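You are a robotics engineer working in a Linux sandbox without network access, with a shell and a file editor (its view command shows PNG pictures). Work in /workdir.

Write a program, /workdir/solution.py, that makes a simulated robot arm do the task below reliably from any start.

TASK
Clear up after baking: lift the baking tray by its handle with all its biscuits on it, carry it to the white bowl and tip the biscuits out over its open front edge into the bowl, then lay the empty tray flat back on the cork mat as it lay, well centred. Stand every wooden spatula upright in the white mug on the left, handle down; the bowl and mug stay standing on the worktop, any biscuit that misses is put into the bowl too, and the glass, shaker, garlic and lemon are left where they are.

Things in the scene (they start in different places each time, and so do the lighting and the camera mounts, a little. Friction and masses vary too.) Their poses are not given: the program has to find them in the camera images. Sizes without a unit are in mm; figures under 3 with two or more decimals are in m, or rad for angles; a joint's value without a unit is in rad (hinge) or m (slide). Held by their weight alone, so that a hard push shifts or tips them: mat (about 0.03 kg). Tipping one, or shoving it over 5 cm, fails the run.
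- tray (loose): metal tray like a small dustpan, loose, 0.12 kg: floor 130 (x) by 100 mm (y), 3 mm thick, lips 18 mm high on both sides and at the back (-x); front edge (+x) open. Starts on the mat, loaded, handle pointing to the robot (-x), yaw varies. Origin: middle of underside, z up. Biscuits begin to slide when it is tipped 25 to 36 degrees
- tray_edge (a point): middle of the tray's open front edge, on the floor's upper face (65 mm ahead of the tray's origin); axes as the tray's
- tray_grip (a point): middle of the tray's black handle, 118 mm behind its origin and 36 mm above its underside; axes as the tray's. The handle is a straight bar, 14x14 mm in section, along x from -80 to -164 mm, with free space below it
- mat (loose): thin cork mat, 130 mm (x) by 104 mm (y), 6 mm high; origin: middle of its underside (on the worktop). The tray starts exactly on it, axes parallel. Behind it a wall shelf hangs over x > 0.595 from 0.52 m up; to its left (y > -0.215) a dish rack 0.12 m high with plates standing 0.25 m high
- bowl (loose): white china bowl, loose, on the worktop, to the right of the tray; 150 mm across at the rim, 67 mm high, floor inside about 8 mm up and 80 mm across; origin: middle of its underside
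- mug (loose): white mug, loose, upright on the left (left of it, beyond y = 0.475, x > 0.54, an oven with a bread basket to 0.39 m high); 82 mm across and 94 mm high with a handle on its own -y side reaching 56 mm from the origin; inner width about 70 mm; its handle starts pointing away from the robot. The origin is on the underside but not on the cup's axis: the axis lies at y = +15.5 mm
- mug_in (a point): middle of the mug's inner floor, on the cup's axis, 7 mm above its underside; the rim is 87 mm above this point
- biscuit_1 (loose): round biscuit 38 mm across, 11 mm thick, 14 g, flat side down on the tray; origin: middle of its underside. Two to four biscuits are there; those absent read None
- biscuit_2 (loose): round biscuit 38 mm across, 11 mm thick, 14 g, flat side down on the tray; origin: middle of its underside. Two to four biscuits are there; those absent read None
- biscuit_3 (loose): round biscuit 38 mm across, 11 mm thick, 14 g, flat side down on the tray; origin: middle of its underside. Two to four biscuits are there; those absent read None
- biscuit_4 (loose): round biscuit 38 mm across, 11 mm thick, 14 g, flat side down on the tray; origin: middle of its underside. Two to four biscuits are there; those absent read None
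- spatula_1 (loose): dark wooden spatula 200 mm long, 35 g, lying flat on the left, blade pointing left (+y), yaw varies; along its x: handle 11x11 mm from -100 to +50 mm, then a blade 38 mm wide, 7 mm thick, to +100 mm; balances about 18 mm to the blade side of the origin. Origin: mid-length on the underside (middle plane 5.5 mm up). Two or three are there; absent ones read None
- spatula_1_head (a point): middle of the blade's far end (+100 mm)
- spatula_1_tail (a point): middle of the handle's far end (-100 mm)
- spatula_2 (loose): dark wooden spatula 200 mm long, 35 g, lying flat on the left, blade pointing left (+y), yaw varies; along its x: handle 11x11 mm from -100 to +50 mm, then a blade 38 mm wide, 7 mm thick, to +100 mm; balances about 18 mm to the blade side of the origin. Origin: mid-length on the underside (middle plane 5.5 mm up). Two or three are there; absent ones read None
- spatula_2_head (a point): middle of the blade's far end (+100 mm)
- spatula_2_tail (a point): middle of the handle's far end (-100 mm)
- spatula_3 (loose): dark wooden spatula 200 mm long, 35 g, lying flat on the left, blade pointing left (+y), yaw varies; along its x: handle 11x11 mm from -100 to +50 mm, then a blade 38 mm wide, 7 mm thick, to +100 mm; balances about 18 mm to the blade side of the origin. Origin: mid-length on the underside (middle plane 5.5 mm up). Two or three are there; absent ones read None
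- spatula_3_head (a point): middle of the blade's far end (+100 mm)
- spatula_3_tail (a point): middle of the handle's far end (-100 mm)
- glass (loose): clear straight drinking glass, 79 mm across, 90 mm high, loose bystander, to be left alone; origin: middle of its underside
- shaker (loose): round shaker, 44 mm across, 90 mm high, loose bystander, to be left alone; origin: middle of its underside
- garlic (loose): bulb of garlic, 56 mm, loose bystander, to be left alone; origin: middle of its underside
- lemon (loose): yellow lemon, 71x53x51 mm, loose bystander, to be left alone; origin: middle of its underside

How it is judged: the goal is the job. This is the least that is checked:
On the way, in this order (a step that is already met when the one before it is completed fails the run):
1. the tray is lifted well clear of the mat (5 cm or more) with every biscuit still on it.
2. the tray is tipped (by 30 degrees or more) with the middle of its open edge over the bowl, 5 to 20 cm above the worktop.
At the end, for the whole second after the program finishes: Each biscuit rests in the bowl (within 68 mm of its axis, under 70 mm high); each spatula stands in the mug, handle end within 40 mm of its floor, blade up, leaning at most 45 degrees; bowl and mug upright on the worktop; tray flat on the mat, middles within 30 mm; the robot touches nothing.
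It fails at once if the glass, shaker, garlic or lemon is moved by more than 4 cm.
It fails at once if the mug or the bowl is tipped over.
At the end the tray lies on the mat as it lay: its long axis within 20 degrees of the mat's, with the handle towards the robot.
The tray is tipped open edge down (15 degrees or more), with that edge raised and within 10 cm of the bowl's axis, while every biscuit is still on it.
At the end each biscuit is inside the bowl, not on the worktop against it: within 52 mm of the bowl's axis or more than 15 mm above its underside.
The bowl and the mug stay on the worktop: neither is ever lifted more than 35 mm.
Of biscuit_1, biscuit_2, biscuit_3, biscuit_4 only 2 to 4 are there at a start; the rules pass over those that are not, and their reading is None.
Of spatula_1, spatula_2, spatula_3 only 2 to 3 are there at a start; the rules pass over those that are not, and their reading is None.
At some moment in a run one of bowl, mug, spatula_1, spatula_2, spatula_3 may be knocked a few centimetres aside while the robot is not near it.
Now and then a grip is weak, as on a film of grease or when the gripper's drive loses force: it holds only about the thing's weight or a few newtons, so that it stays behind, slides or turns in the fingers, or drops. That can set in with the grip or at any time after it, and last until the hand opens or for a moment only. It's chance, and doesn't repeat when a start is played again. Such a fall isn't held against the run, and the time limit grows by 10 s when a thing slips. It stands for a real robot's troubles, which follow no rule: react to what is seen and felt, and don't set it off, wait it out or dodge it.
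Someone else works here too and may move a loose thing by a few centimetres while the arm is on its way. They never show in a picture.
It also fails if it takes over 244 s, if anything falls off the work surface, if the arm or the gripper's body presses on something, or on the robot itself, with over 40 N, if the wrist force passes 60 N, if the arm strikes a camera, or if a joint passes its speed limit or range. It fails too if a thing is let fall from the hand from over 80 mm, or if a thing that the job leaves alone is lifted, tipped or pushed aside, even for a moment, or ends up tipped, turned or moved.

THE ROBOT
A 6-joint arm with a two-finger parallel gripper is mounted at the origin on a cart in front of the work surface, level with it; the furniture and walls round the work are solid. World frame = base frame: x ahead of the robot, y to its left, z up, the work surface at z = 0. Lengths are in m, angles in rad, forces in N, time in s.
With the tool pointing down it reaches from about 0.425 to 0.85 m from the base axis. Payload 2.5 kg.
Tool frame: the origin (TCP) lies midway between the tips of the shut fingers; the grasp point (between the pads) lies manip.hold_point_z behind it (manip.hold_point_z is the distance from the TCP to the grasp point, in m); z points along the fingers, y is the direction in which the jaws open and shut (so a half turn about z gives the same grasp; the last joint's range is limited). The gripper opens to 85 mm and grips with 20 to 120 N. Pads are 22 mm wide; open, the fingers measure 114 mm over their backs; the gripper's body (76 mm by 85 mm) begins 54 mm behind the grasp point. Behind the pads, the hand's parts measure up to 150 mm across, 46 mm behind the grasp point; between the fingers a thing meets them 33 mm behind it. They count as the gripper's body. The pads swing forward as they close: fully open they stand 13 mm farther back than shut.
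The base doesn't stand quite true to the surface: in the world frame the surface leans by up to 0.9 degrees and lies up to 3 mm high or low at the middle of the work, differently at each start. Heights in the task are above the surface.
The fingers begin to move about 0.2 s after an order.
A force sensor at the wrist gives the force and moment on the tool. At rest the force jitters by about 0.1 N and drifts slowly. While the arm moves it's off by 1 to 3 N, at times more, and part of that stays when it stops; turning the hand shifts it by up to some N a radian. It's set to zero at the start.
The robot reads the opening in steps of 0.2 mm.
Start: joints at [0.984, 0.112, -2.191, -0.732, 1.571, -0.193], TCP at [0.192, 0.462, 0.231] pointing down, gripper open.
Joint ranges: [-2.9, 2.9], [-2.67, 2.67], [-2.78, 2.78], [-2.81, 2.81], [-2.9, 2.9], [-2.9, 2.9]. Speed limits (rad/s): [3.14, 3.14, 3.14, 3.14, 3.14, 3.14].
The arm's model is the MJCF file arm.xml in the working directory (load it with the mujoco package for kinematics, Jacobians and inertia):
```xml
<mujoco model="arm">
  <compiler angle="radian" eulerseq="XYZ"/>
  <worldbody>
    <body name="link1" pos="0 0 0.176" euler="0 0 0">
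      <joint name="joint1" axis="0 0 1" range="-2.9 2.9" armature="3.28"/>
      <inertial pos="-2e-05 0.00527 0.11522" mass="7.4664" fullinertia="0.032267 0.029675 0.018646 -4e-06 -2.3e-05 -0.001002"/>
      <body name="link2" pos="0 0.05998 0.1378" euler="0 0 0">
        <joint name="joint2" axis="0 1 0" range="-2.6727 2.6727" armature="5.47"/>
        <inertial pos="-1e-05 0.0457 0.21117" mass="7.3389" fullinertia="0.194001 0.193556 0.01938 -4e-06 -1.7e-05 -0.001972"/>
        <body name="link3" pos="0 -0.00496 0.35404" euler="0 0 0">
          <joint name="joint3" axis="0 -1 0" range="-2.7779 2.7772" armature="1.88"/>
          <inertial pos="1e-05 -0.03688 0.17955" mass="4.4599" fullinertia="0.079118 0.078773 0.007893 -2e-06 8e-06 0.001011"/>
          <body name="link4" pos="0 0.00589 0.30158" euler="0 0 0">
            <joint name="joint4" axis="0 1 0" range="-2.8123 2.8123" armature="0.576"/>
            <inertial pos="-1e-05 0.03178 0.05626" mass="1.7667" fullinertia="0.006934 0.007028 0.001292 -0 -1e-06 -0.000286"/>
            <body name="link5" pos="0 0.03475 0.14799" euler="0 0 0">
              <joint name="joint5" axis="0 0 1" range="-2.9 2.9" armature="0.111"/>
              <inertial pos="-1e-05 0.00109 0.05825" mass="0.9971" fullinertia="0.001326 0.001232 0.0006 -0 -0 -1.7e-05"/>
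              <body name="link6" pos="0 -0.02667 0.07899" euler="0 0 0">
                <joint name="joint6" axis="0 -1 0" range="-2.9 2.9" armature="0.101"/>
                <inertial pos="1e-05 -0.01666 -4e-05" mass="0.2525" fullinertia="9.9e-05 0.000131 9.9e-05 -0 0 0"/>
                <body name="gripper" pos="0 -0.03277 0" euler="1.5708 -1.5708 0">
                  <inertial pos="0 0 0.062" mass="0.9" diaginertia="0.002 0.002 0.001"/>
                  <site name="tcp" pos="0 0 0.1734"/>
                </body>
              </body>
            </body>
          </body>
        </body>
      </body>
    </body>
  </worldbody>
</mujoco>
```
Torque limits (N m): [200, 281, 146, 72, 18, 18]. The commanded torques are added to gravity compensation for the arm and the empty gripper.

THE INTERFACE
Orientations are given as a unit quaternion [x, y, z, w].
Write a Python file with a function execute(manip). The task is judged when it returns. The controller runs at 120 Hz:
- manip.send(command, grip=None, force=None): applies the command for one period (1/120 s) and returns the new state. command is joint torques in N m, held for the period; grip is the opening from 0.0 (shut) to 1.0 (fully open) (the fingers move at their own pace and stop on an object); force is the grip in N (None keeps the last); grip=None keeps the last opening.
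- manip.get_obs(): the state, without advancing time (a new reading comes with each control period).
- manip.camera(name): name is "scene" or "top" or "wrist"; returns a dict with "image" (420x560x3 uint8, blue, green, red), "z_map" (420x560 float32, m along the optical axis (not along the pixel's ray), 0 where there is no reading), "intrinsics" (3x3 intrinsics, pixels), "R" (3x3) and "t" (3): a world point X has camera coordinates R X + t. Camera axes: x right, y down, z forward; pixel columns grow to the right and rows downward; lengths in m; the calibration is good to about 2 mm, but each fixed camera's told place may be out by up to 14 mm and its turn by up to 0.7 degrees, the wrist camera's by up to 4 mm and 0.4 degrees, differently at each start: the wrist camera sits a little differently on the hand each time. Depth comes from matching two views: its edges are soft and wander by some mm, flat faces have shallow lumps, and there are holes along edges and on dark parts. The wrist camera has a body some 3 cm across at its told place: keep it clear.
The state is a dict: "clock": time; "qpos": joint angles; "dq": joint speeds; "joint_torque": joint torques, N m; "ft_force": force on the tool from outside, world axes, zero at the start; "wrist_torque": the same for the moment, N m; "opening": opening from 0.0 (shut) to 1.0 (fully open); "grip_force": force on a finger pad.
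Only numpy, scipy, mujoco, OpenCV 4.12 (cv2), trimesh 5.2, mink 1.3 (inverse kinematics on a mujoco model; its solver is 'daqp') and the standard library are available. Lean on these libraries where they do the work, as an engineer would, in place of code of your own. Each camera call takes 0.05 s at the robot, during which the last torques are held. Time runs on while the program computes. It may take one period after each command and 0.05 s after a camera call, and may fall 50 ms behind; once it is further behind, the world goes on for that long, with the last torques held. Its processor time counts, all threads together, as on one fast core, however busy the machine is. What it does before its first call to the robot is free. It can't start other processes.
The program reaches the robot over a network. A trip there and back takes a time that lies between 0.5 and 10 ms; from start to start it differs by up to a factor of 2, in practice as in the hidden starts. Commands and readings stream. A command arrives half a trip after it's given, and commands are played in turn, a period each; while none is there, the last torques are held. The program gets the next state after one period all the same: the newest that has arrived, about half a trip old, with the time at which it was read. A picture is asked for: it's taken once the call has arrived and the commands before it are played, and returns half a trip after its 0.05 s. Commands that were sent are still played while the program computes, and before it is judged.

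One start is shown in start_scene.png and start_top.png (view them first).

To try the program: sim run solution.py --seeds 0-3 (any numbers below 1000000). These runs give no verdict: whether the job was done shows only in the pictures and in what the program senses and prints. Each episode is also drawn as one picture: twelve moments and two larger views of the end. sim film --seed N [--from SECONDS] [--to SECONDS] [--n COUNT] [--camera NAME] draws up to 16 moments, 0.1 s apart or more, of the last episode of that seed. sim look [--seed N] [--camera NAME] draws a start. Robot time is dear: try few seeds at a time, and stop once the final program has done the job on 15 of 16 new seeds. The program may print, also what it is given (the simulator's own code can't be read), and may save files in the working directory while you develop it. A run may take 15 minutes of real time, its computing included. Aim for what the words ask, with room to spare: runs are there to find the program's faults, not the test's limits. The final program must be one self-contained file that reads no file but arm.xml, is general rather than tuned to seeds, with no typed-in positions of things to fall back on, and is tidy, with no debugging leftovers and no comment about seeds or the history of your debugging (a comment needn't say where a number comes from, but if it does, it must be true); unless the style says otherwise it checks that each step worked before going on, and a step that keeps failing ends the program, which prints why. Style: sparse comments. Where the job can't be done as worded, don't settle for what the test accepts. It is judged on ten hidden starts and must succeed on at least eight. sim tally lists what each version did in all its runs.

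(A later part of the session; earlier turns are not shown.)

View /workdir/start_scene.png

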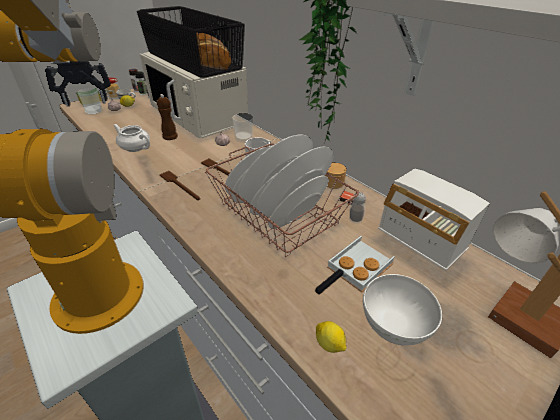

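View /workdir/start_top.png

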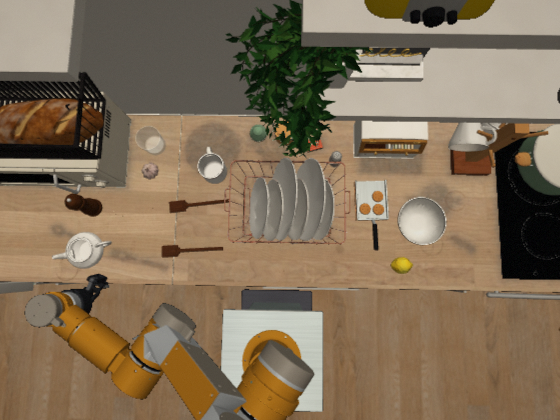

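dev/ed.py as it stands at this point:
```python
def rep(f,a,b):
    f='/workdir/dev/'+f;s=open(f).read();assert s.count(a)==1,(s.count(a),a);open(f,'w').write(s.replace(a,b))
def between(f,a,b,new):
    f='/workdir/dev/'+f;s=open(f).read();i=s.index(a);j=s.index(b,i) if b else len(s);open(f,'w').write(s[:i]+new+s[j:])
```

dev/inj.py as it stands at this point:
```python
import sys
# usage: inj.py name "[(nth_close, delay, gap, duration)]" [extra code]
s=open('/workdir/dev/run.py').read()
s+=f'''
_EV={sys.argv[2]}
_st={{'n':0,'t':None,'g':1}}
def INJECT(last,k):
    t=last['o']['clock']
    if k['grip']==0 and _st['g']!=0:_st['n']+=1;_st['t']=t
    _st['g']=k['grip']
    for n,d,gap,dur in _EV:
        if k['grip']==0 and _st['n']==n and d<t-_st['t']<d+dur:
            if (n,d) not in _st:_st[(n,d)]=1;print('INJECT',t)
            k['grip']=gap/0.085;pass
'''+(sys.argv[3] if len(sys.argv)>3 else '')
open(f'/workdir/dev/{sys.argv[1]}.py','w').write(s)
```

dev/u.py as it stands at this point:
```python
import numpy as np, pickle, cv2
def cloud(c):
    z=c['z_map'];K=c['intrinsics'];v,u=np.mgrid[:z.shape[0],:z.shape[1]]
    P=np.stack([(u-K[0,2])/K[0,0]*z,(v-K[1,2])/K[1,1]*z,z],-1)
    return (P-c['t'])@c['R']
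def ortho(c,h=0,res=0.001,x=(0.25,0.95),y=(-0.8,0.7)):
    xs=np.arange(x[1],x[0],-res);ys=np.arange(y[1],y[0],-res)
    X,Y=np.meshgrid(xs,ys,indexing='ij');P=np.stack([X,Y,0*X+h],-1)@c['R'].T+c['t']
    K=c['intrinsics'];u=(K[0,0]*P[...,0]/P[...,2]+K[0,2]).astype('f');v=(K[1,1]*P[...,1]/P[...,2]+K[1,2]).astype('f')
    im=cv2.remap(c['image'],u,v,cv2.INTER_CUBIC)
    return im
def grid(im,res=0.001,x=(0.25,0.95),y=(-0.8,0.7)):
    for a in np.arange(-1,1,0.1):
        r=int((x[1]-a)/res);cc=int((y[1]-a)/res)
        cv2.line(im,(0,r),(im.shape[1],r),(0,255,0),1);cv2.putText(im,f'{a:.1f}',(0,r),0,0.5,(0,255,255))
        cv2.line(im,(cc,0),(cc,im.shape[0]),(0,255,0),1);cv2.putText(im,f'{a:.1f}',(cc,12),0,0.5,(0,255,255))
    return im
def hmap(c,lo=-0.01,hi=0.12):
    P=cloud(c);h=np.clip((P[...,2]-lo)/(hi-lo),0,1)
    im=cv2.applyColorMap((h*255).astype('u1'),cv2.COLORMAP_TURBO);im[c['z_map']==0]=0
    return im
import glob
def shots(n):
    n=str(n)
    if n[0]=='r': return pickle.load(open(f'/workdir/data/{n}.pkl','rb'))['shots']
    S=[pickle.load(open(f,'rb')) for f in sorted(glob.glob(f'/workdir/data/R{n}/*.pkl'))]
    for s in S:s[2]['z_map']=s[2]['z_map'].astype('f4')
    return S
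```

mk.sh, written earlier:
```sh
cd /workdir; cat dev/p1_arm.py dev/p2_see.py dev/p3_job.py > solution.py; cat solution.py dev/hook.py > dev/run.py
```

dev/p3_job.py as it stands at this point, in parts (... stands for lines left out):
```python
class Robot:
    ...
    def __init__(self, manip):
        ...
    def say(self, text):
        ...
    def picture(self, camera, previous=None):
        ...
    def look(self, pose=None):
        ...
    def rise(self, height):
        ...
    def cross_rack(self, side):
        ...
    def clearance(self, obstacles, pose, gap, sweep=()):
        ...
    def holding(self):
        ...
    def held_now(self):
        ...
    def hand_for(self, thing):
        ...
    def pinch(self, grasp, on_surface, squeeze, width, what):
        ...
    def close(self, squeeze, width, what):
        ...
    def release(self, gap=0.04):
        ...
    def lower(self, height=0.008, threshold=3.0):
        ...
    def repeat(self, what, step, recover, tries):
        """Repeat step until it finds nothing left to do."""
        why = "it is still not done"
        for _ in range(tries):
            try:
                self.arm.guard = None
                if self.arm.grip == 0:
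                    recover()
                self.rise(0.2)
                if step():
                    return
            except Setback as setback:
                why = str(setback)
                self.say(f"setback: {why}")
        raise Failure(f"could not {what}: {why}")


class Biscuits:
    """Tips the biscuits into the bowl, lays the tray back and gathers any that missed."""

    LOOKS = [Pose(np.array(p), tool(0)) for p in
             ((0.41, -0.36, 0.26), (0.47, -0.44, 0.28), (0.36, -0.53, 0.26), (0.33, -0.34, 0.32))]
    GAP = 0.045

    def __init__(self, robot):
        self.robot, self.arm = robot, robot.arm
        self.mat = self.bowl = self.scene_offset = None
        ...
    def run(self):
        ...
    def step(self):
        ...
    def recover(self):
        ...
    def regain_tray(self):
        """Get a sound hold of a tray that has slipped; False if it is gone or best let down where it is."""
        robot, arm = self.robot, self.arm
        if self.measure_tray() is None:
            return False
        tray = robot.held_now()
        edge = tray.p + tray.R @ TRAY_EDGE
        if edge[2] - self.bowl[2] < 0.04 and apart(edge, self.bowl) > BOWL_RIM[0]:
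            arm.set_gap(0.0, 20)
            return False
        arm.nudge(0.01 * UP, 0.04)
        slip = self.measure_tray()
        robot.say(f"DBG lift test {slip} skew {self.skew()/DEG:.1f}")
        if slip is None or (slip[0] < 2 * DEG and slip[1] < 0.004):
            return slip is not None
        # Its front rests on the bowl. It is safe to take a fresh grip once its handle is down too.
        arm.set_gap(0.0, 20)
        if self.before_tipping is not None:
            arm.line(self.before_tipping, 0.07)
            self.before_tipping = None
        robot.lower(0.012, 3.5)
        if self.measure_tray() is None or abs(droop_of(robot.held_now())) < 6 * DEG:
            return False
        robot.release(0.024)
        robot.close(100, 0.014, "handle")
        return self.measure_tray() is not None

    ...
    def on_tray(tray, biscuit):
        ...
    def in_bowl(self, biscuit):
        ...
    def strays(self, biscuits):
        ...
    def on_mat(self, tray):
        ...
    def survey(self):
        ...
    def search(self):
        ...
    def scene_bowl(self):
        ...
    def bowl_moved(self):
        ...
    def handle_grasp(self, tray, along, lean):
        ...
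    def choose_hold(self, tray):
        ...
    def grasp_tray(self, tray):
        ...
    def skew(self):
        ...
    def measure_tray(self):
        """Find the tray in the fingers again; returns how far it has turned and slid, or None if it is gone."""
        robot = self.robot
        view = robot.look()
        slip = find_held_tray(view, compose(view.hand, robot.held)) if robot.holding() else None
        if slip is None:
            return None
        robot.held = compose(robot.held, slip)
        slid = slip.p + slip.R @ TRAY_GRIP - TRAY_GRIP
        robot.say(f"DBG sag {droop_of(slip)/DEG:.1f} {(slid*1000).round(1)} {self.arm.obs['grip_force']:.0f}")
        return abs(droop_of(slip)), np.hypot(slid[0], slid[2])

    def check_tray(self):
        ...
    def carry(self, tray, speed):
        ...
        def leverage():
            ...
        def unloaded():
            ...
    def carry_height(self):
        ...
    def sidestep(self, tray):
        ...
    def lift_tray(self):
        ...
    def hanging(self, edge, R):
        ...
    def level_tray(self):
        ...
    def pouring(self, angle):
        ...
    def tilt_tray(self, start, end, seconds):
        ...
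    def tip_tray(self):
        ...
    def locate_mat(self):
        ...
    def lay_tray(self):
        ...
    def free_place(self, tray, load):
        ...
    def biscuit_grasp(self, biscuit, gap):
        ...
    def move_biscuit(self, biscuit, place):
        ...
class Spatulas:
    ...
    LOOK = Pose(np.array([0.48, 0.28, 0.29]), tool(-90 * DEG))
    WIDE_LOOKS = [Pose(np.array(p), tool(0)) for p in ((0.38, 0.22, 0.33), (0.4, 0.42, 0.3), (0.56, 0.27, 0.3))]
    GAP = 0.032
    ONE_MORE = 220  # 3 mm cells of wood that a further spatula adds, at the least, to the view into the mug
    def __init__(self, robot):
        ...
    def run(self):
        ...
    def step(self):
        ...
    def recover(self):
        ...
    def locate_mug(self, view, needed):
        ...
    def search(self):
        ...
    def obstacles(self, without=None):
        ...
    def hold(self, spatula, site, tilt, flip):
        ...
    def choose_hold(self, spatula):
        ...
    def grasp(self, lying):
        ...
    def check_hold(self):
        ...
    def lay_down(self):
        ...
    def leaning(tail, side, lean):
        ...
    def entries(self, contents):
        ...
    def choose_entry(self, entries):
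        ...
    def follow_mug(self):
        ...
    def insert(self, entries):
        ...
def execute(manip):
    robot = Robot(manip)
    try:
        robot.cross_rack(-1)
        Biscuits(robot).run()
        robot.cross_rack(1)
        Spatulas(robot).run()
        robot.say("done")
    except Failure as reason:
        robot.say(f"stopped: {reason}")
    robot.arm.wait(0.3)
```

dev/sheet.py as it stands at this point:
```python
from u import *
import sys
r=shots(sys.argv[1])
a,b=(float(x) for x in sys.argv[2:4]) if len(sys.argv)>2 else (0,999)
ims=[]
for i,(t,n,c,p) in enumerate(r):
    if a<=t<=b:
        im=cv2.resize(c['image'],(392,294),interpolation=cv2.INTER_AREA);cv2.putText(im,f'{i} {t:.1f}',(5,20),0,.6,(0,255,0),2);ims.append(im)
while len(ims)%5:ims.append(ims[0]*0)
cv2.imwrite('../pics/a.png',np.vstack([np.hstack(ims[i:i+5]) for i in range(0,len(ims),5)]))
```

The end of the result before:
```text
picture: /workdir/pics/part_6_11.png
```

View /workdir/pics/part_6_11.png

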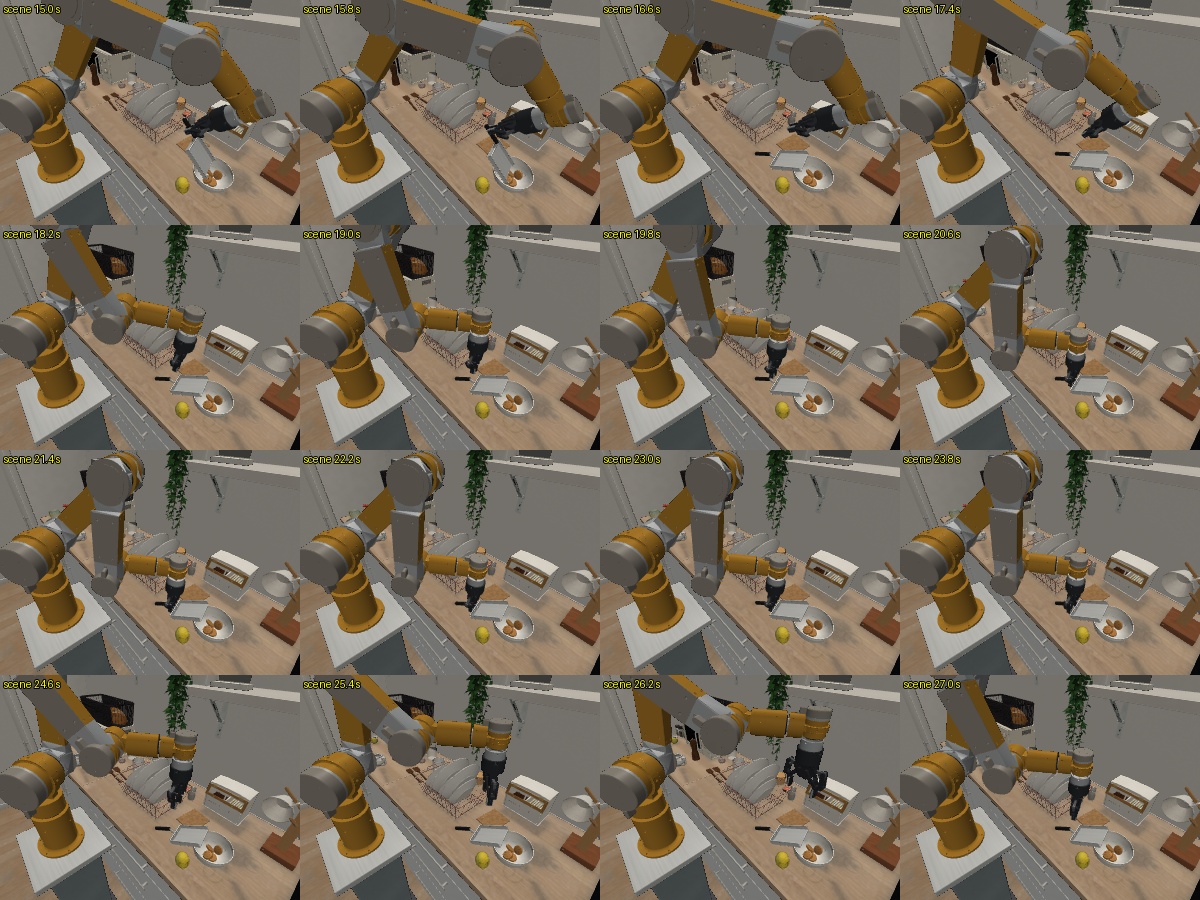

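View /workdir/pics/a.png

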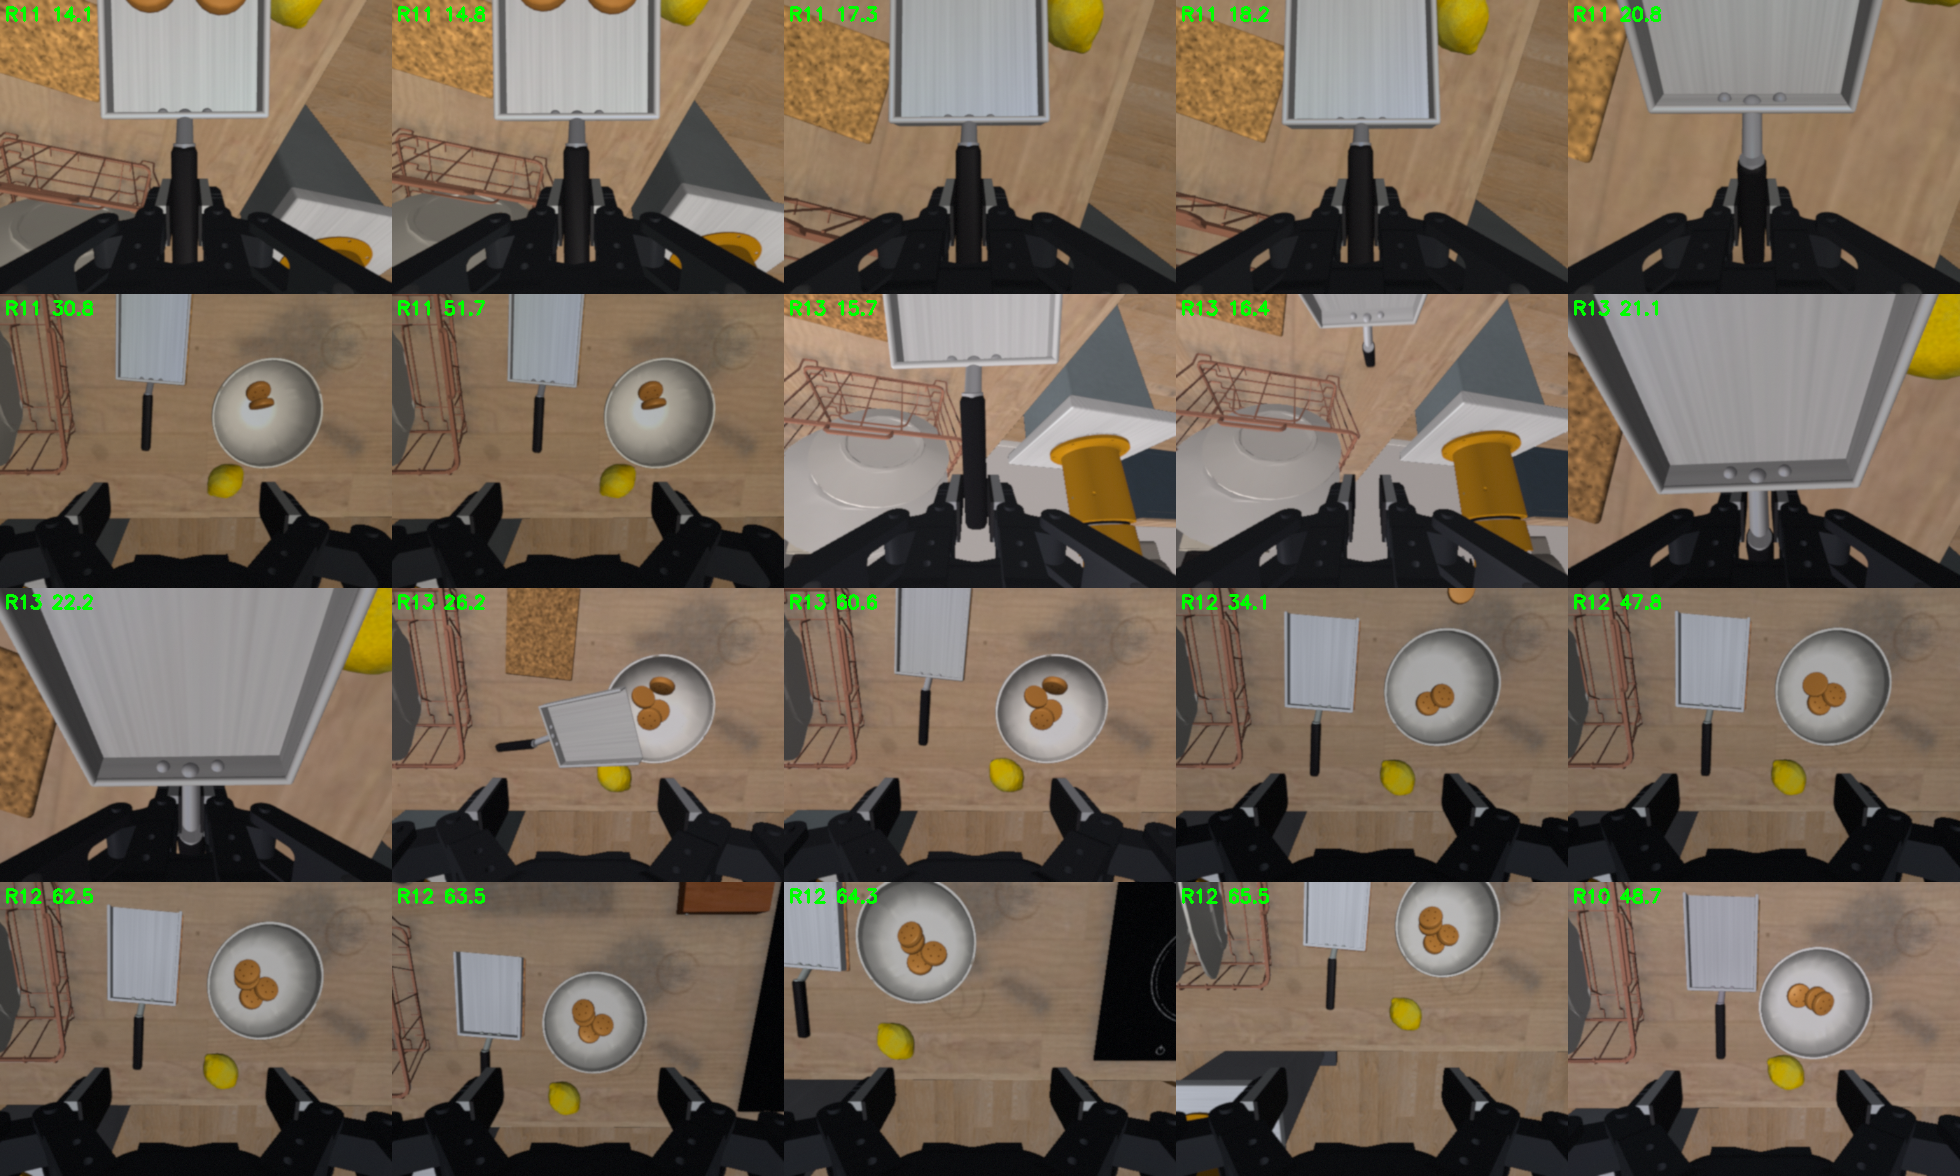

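```bash
cd /workdir/dev; python - <<'E'
from ed import *
between('p3_job.py',"        arm.nudge(0.01 * UP, 0.04)","        # Its front rests",'''        if arm.firm():
            arm.nudge(0.015 * UP, 0.04)
            slip = self.measure_tray()
            robot.say(f"DBG lift test {slip} skew {self.skew()/DEG:.1f}")
            if slip is None or (slip[0] < 2 * DEG and slip[1] < 0.004):
                return slip is not None
''')
rep('p3_job.py',"""        robot.held = compose(robot.held, slip)
        slid = slip.p + slip.R @ TRAY_GRIP - TRAY_GRIP
""","""        slid = slip.p + slip.R @ TRAY_GRIP - TRAY_GRIP
        if np.linalg.norm(slid) > 0.06:
            return None
        robot.held = compose(robot.held, slip)
""")
rep('p3_job.py',"(0.41, -0.36, 0.26)","(0.425, -0.36, 0.26)")
E
sh mk.sh
python inj.py ia "[(1,2.5,0.014,.4),(3,3.4,0.014,.4)]"; python inj.py ib "[(1,3.9,0.014,.4),(3,6.2,0.014,.4)]"; python inj.py ic "[(1,4.5,0.014,.4),(3,3.0,0.014,.4)]";  python inj.py id "[(2,5.3,0.014,.4),(4,4.0,0.014,.4)]"
for f in ia ib ic id; do sed -i '/^        robot.cross_rack(-1)$/d; /^        Biscuits(robot).run()/d; s/^        robot.cross_rack(1)$/        robot.arm.swing(Pose(0.47 * heading(0.7) + 0.32 * UP, tool(0)))/' $f.py; done; cd ..
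(sim run dev/ia.py --seeds 13 > /tmp/a.txt 2>&1 & sim run dev/ib.py --seeds 14 > /tmp/b.txt 2>&1 & sim run dev/ic.py --seeds 15 > /tmp/c.txt 2>&1 & sim run dev/id.py --seeds 16 > /tmp/d.txt 2>&1; wait); cat /tmp/[abcd].txt | grep -v "DBG bowl\|refined\|mat None\|DBG touch\|DBG mug" | sed 's/np.float64//g'
```

```text
seed 13: ran (93.61 s, 0.12 s of it while the program computed)
  peaks (forces smoothed over 0.04 s; joint_speed as a share of its limit): {'wrist_N': 7.21, 'joint_speed': 0.7}; upsets: ['bowl knocked at 43.4 s']
  printed:
       3.4 s  0 spatulas in the mug, 3 outside  DBG 10
       3.6 s  DBG hold 0.0100 True (0.118, 0.5235987755982988, 0) [0.49  0.163 0.017] [-0.04  1.   -0.01]
       9.5 s  DBG held [0.1002 0.0009 0.0602] turned 1.3 59
      10.3 s  DBG entry (array([-0.009,  0.016,  0.   ]), 120, 22) 0.030 mug [0.581 0.243 0.005]
    INJECT 10.7583
      11.7 s  setback: the grip gave way
      14.6 s  0 spatulas in the mug, 2 outside  DBG 0
      14.8 s  DBG hold 0.0100 True (0.118, 0.5235987755982988, 0) [0.332 0.137 0.017] [ 0.06  1.   -0.  ]
      20.8 s  DBG held [0.1002 0.0007 0.0597] turned 1.7 59
      21.6 s  DBG entry (array([-0.009,  0.016,  0.   ]), 120, 22) 0.030 mug [0.581 0.243 0.005]
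      25.2 s  DBG held [0.1006 0.0007 0.0599] turned 0.5 59
      29.4 s  DBG short -0.0066
      36.0 s  1 spatulas in the mug, 1 outside  DBG 1087
      36.1 s  DBG hold 0.0072 True (0.13, 0.5235987755982988, 0) [0.47  0.146 0.016] [-0.39  0.92  0.07]
      41.5 s  DBG held [0.1078 0.002  0.0746] turned 1.7 59
      42.4 s  DBG entry (array([-0.019,  0.   ,  0.   ]), 120, 16) 0.030 mug [0.581 0.243 0.005]
    INJECT 43.7333
      44.7 s  setback: the grip gave way
      49.2 s  1 spatulas in the mug, 2 outside  DBG 1073
      49.6 s  DBG hold 0.0100 True (0.118, 0.5235987755982988, 0) [0.408 0.19  0.017] [0.02 1.   0.  ]
      55.5 s  DBG held [0.1008 0.0013 0.0607] turned 1.7 59
      56.4 s  DBG entry (array([-0.019,  0.   ,  0.   ]), 120, 16) 0.030 mug [0.581 0.243 0.005]
      60.0 s  DBG held [0.1028 0.0012 0.0623] turned 0.1 59
      64.2 s  DBG short -0.0093
      70.7 s  2 spatulas in the mug, 1 outside  DBG 1666
      71.1 s  DBG hold 0.0004 True (0.118, 0.3839724354387525, 0) [0.561 0.303 0.016] [-0.61 -0.79 -0.  ]
      78.8 s  DBG held [0.1068 0.0007 0.0437] turned 1.3 59
      79.8 s  DBG entry (array([0.003, 0.019, 0.   ]), 120, 16) 0.022 mug [0.582 0.243 0.005]
      81.2 s  DBG held [0.1084 0.0005 0.0443] turned 0.5 59
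      85.4 s  DBG short -0.0053
      91.9 s  3 spatulas in the mug, 0 outside  DBG 2254
      91.9 s  done
    record 16
seed 13 drawn, picture: /workdir/pics/film_29_13.png
1 run
seed 14: ran (111.43 s, 0.13 s of it while the program computed)
  peaks (forces smoothed over 0.04 s; joint_speed as a share of its limit): {'wrist_N': 7.96, 'joint_speed': 0.7}; upsets: ['spatula_2 knocked at 42.7 s']
  printed:
       3.6 s  0 spatulas in the mug, 3 outside  DBG 0
       3.7 s  DBG hold 0.0084 True (0.118, 0.3839724354387525, 0) [0.476 0.187 0.009] [ 0.11  0.99 -0.01]
       9.3 s  DBG held [ 0.1069 -0.0003  0.0451] turned 0.7 59
      10.2 s  DBG entry (array([-0.015,  0.012,  0.   ]), 135, 22) 0.030 mug [ 0.621  0.264 -0.001]
    INJECT 11.975
      12.9 s  setback: the grip gave way
      17.6 s  0 spatulas in the mug, 3 outside  DBG 6
      17.9 s  DBG hold 0.0100 True (0.118, 0.5235987755982988, 0) [0.408 0.181 0.007] [ 0.08  1.   -0.01]
      23.6 s  DBG held [ 0.1    -0.0003  0.0618] turned 0.7 59
      24.5 s  DBG entry (array([-0.015,  0.012,  0.   ]), 120, 22) 0.015 mug [ 0.621  0.264 -0.001]
      28.1 s  DBG held [ 0.1002 -0.0004  0.0621] turned 0.2 59
      32.2 s  DBG short -0.0038
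      38.9 s  1 spatulas in the mug, 2 outside  DBG 1046
      39.2 s  DBG hold 0.0100 True (0.118, 0.5235987755982988, 0) [0.33  0.157 0.006] [ 0.11  0.99 -0.01]
      45.0 s  DBG held [ 0.1    -0.0003  0.0616] turned 0.5 59
      45.9 s  DBG entry (array([0.01 , 0.016, 0.   ]), 135, 8) 0.024 mug [ 0.621  0.264 -0.001]
      49.9 s  DBG held [ 0.1007 -0.0002  0.0628] turned 0.3 59
    INJECT 49.95
      50.7 s  setback: the grip gave way
      56.0 s  2 spatulas in the mug, 1 outside  DBG 2083
      56.1 s  DBG hold 0.0078 True (0.13, 0.3839724354387525, 0) [0.532 0.443 0.007] [-0.16 -0.99  0.  ]
      63.8 s  DBG held [ 0.1176 -0.0002  0.0506] turned 0.1 59
      64.7 s  DBG entry (array([-0.019,  0.   ,  0.   ]), 135, 8) 0.030 mug [ 0.621  0.264 -0.001]
      66.1 s  DBG held [ 0.1192 -0.0002  0.0524] turned 0.6 59
      68.5 s  DBG short 0.0265
      69.8 s  DBG entry (array([-0.009,  0.016,  0.   ]), 135, 22) 0.030 mug [ 0.62   0.263 -0.001]
      70.8 s  DBG held [ 1.174e-01 -1.000e-04  5.100e-02] turned 0.4 59
      72.7 s  DBG short 0.0785
      73.4 s  DBG entry (array([0.003, 0.019, 0.   ]), 135, 16) 0.030 mug [ 0.62   0.263 -0.001]
      74.2 s  DBG held [0.1188 0.0002 0.0521] turned 0.3 59
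      76.2 s  DBG short 0.0627
      77.0 s  DBG entry None 0.000 mug [ 0.62   0.263 -0.001]
      77.0 s  setback: no way into the mug with this hold
      88.0 s  2 spatulas in the mug, 1 outside  DBG 1939
      88.2 s  DBG hold 0.0100 True (0.118, 0.5235987755982988, 0) [0.352 0.212 0.006] [-0.    1.   -0.01]
      94.0 s  DBG held [ 0.0986 -0.0001  0.0612] turned 1.2 59
      94.9 s  DBG entry (array([0.01 , 0.016, 0.   ]), 135, 8) 0.024 mug [ 0.621  0.264 -0.001]
      98.8 s  DBG held [ 0.1023 -0.0003  0.0643] turned 0.3 59
     102.8 s  DBG short -0.0058
     109.7 s  3 spatulas in the mug, 0 outside  DBG 2855
     109.7 s  done
    record 15
seed 14 drawn, picture: /workdir/pics/film_28_14.png
1 run
seed 15: ran (122.01 s, 0.15 s of it while the program computed)
  peaks (forces smoothed over 0.04 s; joint_speed as a share of its limit): {'wrist_N': 9.54, 'joint_speed': 0.7}; upsets: ['spatula_2 knocked at 35.5 s']
  printed:
       3.5 s  0 spatulas in the mug, 3 outside  DBG 4
       3.7 s  DBG hold 0.0100 True (0.118, 0.5235987755982988, 0) [0.413 0.157 0.01 ] [0.03 1.   0.02]
       9.5 s  DBG held [ 0.1008 -0.0038  0.0621] turned 0.5 59
      10.4 s  DBG entry (array([-0.009,  0.016,  0.   ]), 120, 22) 0.026 mug [0.59  0.26  0.003]
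    INJECT 12.7833
      13.5 s  setback: the grip gave way
      18.3 s  1 spatulas in the mug, 3 outside  DBG 635
      18.7 s  DBG hold 0.0100 True (0.118, 0.5235987755982988, 0) [0.536 0.454 0.012] [ 0.23 -0.84  0.5 ]
      26.2 s  DBG held [ 0.0577 -0.0053  0.0991] turned 2.2 58
      26.8 s  DBG entry (array([-0.008,  0.006,  0.   ]), 120, 16) 0.030 mug [0.59  0.26  0.003]
      27.8 s  DBG held [ 0.0585 -0.0043  0.1024] turned 0.6 58
      31.9 s  DBG short -0.0087
      38.6 s  2 spatulas in the mug, 2 outside  DBG 1080
      38.8 s  DBG hold 0.0100 True (0.118, 0.5235987755982988, 0) [0.338 0.145 0.01 ] [0.06 1.   0.02]
      44.7 s  DBG held [ 0.1011 -0.0035  0.0627] turned 0.8 59
      45.6 s  DBG entry (array([0.003, 0.019, 0.   ]), 120, 22) 0.018 mug [0.59  0.26  0.003]
    INJECT 46.5167
      47.6 s  setback: the grip gave way
      50.8 s  2 spatulas in the mug, 2 outside  DBG 1140
      51.0 s  DBG hold 0.0100 True (0.118, 0.5235987755982988, 0) [0.5   0.201 0.022] [-0.67  0.74 -0.05]
      57.2 s  DBG held [ 0.1071 -0.0049  0.0512] turned 0.5 60
      58.1 s  DBG entry (array([-0.019,  0.   ,  0.   ]), 120, 16) 0.026 mug [0.59  0.26  0.003]
      60.9 s  DBG held [ 0.1077 -0.0048  0.0512] turned 0.4 60
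      65.0 s  DBG short -0.0060
      71.5 s  3 spatulas in the mug, 1 outside  DBG 1546
      71.9 s  DBG hold 0.0030 True (0.118, 0.5235987755982988, 0) [0.484 0.142 0.011] [0.11 0.99 0.01]
      77.7 s  DBG held [ 0.0977 -0.0054  0.0654] turned 1.4 59
      78.6 s  DBG entry (array([0.01 , 0.016, 0.   ]), 135, 8) 0.030 mug [0.59  0.26  0.003]
      82.4 s  DBG held [ 0.0982 -0.0046  0.0654] turned 0.3 59
      86.9 s  DBG short -0.0139
      95.3 s  setback: the mug is not to be seen
      99.5 s  setback: the mug is not to be seen
     103.7 s  setback: the mug is not to be seen
     107.8 s  setback: the mug is not to be seen
     112.0 s  setback: the mug is not to be seen
     116.1 s  setback: the mug is not to be seen
     120.3 s  setback: the mug is not to be seen
     120.3 s  stopped: could not stand the spatulas in the mug: the mug is not to be seen
    record 17
seed 15 drawn, picture: /workdir/pics/film_27_15.png
1 run
seed 16: ran (65.03 s, 0.07 s of it while the program computed)
  peaks (forces smoothed over 0.04 s; joint_speed as a share of its limit): {'wrist_N': 9.06, 'joint_speed': 0.7}
  printed:
       3.5 s  0 spatulas in the mug, 2 outside  DBG 0
       3.6 s  DBG hold 0.0100 True (0.118, 0.5235987755982988, 0) [0.399 0.177 0.012] [ 0.17  0.99 -0.  ]
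       9.4 s  DBG held [ 0.0984 -0.0007  0.0589] turned 0.3 59
      10.2 s  DBG entry (array([-0.009,  0.016,  0.   ]), 120, 22) 0.030 mug [0.576 0.262 0.001]
      13.9 s  DBG held [ 0.1011 -0.0007  0.0611] turned 0.4 59
      17.9 s  DBG short -0.0024
      24.5 s  1 spatulas in the mug, 1 outside  DBG 1097
      24.6 s  DBG hold 0.0100 True (0.118, 0.5235987755982988, 0) [0.352 0.198 0.012] [-0.14  0.99 -0.01]
      30.5 s  DBG held [ 0.1011 -0.0007  0.0607] turned 0.5 59
      31.4 s  DBG entry (array([0.01 , 0.016, 0.   ]), 135, 8) 0.030 mug [0.576 0.262 0.001]
    INJECT 34.5583
      35.1 s  setback: the spatula has slipped
      41.9 s  1 spatulas in the mug, 1 outside  DBG 1088
      42.0 s  DBG hold 0.0096 True (0.118, 0.5235987755982988, 0) [0.4   0.438 0.01 ] [ 0.64 -0.77  0.01]
      50.4 s  DBG held [ 0.0977 -0.0018  0.0606] turned 0.6 59
      51.3 s  DBG entry (array([0.01 , 0.016, 0.   ]), 135, 8) 0.030 mug [0.576 0.262 0.001]
      52.7 s  DBG held [ 0.0984 -0.0009  0.0615] turned 0.6 59
      56.6 s  DBG short -0.0032
      63.4 s  2 spatulas in the mug, 0 outside  DBG 1909
      63.4 s  done
    record 14
seed 16 drawn, picture: /workdir/pics/film_26_16.png
1 run
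```

```bash
cd /workdir/dev; python - <<'E'
from u import *
ims=[]
for n,ts in ((17,(18.2,38.5,50.7,71.3,92,93.5,95.3)),(16,(13.5,35,48.2,69.5,91.8)),(15,(16.5,55.8,87.8,109.6)),(14,(39,40.5,41.8,63.3))):
  S=shots(n)
  for t in ts:
    s=min(S,key=lambda s:abs(s[0]-t));im=cv2.resize(s[2]['image'],(392,294));cv2.putText(im,f'R{n} {s[0]:.1f}',(5,20),0,.6,(0,255,0),2);ims.append(im)
cv2.imwrite('../pics/a.png',np.vstack([np.hstack(ims[i:i+5]) for i in range(0,20,5)]))
E
```

View /workdir/pics/a.png

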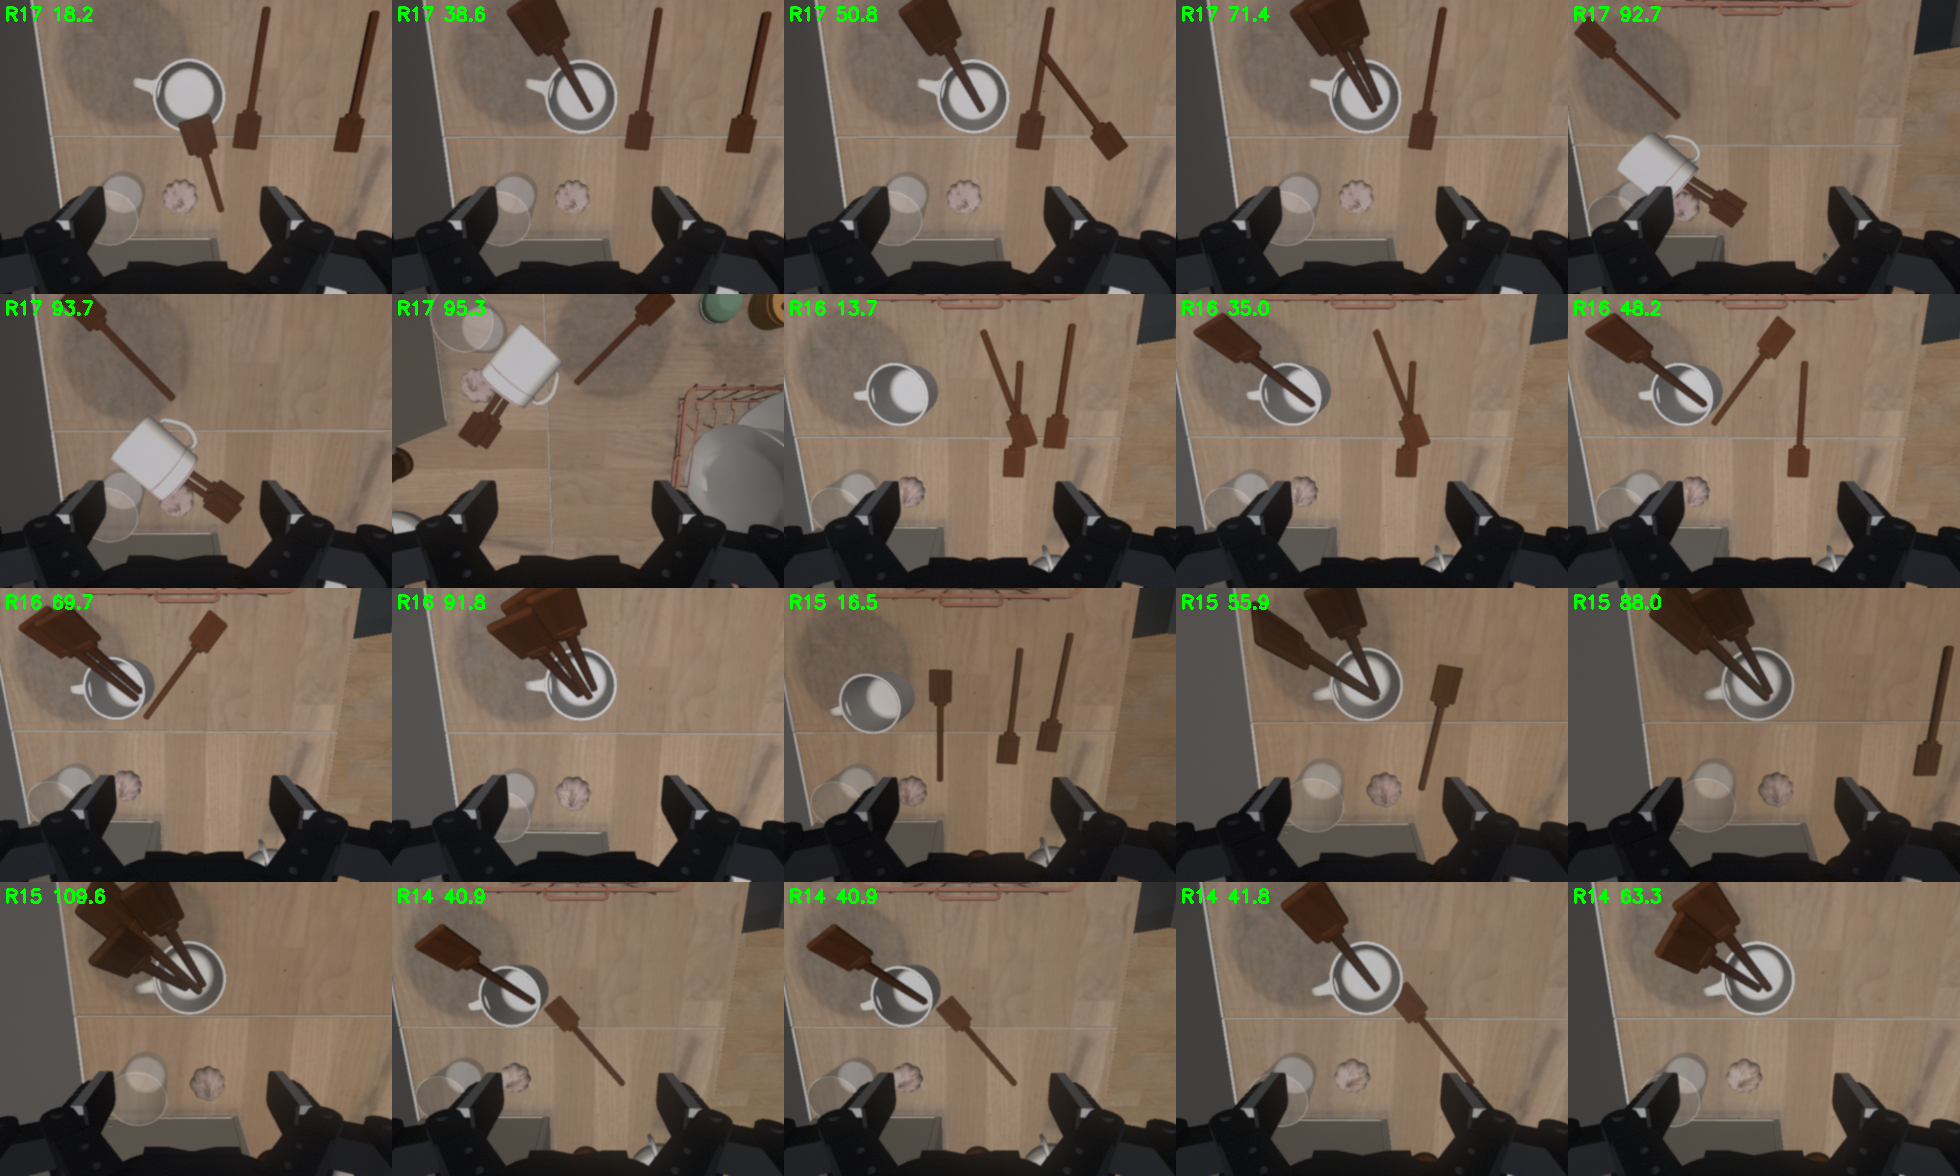

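```bash
cd /workdir; sim film --seed 15 --from 82 --to 91.5 --n 16 --camera wrist; sim film --seed 15 --from 82 --to 91.5 --n 16 --camera top; python -c "
import numpy as np;np.set_printoptions(precision=3,suppress=True,linewidth=200)
L=np.load('data/R17/log.npy')
c=[0,13,14,15,19,20,21]
print(L[(L[:,0]>83.5)&(L[:,0]<91)][::12][:,c])"
```

View /workdir/pics/part_7_15.png

View /workdir/pics/part_8_15.png

```text
picture: /workdir/pics/part_7_15.png
picture: /workdir/pics/part_8_15.png
[[83.508 -0.58  -0.111 -0.191  0.081 58.791  0.   ]
 [83.608 -0.201  0.319 -0.067  0.081 58.791  0.   ]
 [83.708 -0.431  0.068 -0.204  0.081 58.792  0.   ]
 [83.808 -0.473 -0.29   0.151  0.081 58.791  0.   ]
 [83.908 -0.347 -0.152  0.055  0.081 58.789  0.   ]
 [84.008 -1.165 -0.067  0.004  0.081 58.789  0.   ]
 [84.108 -0.21  -0.029 -0.445  0.081 58.79   0.   ]
 [84.208  0.018 -0.017 -0.894  0.081 58.79   0.   ]
 [84.308 -0.366  0.329 -0.206  0.081 58.79   0.   ]
 [84.408 -0.236  0.288  0.144  0.081 58.79   0.   ]
 [84.508  0.106  0.008 -0.028  0.081 58.79   0.   ]
 [84.608 -0.54   0.292 -0.628  0.081 58.79   0.   ]
 [84.708 -0.564  0.49  -0.64   0.081 58.79   0.   ]
 [84.808  0.163 -0.074 -0.377  0.081 58.79   0.   ]
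 [84.908  0.056  0.153 -0.076  0.081 58.791  0.   ]
 [85.008 -0.332 -0.113 -0.499  0.081 58.791  0.   ]
 [85.108  0.03   0.064 -0.493  0.081 58.791  0.   ]
 [85.208  0.034 -0.063 -0.128  0.081 58.791  0.   ]
 [85.308  0.115 -0.114 -0.285  0.081 58.791  0.   ]
 [85.408 -0.084 -0.236 -0.121  0.081 58.791  0.   ]
 [85.508  0.045 -0.204 -0.325  0.081 58.79   0.   ]
 [85.608  0.158 -0.041 -0.095  0.081 58.79   0.   ]
 [85.708 -0.209  0.255 -0.144  0.081 58.79   0.   ]
 [85.808  0.067  0.194 -0.06   0.081 58.788  0.   ]
 [85.908  0.231  0.098 -0.316  0.081 58.789  0.   ]
 [86.008  0.192  0.138 -0.365  0.081 58.789  0.   ]
 [86.108 -0.554 -0.013  0.069  0.081 58.79   0.   ]
 [86.208 -0.279 -0.017 -0.433  0.081 58.791  0.   ]
 [86.308 -0.308  0.097 -0.287  0.081 58.791  0.   ]
 [86.408 -0.064  0.171 -0.216  0.081 58.791  0.   ]
 [86.508  0.101  0.355 -0.264  0.081 58.792  0.   ]
 [86.608  0.054 -0.029  0.195  0.081 58.836  0.   ]
 [86.708 -0.    -0.339  1.125  0.081 58.908  0.   ]
 [86.808  0.022 -0.117  1.923  0.081 58.965  0.   ]
 [86.908  0.055  0.012  1.792  0.081 58.968  0.   ]
 [87.008  0.049 -0.083  1.755  0.081 58.967  0.   ]
 [87.108  0.014 -0.05   1.84   0.081 58.967  0.   ]
 [87.208 -0.103 -0.036  1.782  0.081 58.968  0.471]
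 [87.308 -0.094 -0.002  1.736  0.081 58.967  0.471]
 [87.408  0.232  0.116 -0.014  0.166  0.     0.471]
 [87.508 -0.155  0.491  0.098  0.34   0.     0.471]
 [87.608  0.035 -0.059 -0.088  0.47   0.     0.471]
 [87.708 -0.022 -0.147 -0.212  0.47   0.     0.471]
 [87.808 -0.083  0.003  0.032  0.47   0.     0.471]
 [87.908 -0.089 -0.04   0.014  0.47   0.     0.471]
 [88.008  0.371 -0.026 -0.439  0.47   0.     0.471]
 [88.108 -0.298 -0.941  0.069  0.47   0.     0.471]
 [88.208 -0.17  -0.36  -0.518  0.47   0.     0.471]
 [88.308 -1.132  0.483 -0.15   0.47   0.     0.471]
 [88.408 -0.924  0.151  0.064  0.47   0.     0.471]
 [88.508 -0.632  0.178  0.054  0.47   0.     0.471]
 [88.608 -0.306 -0.059 -0.817  0.47   0.     0.471]
 [88.708  0.276  0.105 -1.345  0.47   0.     0.471]
 [88.808 -0.322 -0.363 -1.286  0.47   0.     0.471]
 [88.908 -1.548 -0.028 -0.194  0.47   0.     0.471]
 [89.008 -0.523 -0.009  0.548  0.47   0.     0.471]
 [89.108 -0.684  1.006  0.739  0.47   0.     0.471]
 [89.208 -0.301  0.207  1.254  0.47   0.     0.471]
 [89.308  0.136  0.296  0.351  0.47   0.     0.471]
 [89.408 -0.33  -0.131 -0.532  0.47   0.     1.   ]
 [89.508 -0.443  0.236  0.244  0.47   0.     1.   ]
 [89.608 -0.517  0.549  0.101  0.554  0.     1.   ]
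 [89.708 -0.262  0.387 -0.039  0.725  0.     1.   ]
 [89.808  0.102  0.217  0.1    0.888  0.     1.   ]
 [89.908 -0.161  0.521  0.463  1.     0.     1.   ]
 [90.008  0.491  0.346 -0.058  1.     0.     1.   ]
 [90.108 -0.126  0.72  -0.01   1.     0.     1.   ]
 [90.208  0.567  0.618  0.097  1.     0.     1.   ]
 [90.308  0.322  0.577 -0.53   1.     0.     1.   ]
 [90.408  0.924  0.156 -0.911  1.     0.     1.   ]
 [90.508  1.006  0.004  1.235  1.     0.     1.   ]
 [90.608  0.345 -0.307  0.387  1.     0.     1.   ]
 [90.708  0.069  0.568 -0.441  1.     0.     1.   ]
 [90.808  0.702  0.634 -1.499  1.     0.     1.   ]
 [90.908  0.329 -0.495  0.416  1.     0.     1.   ]]
```

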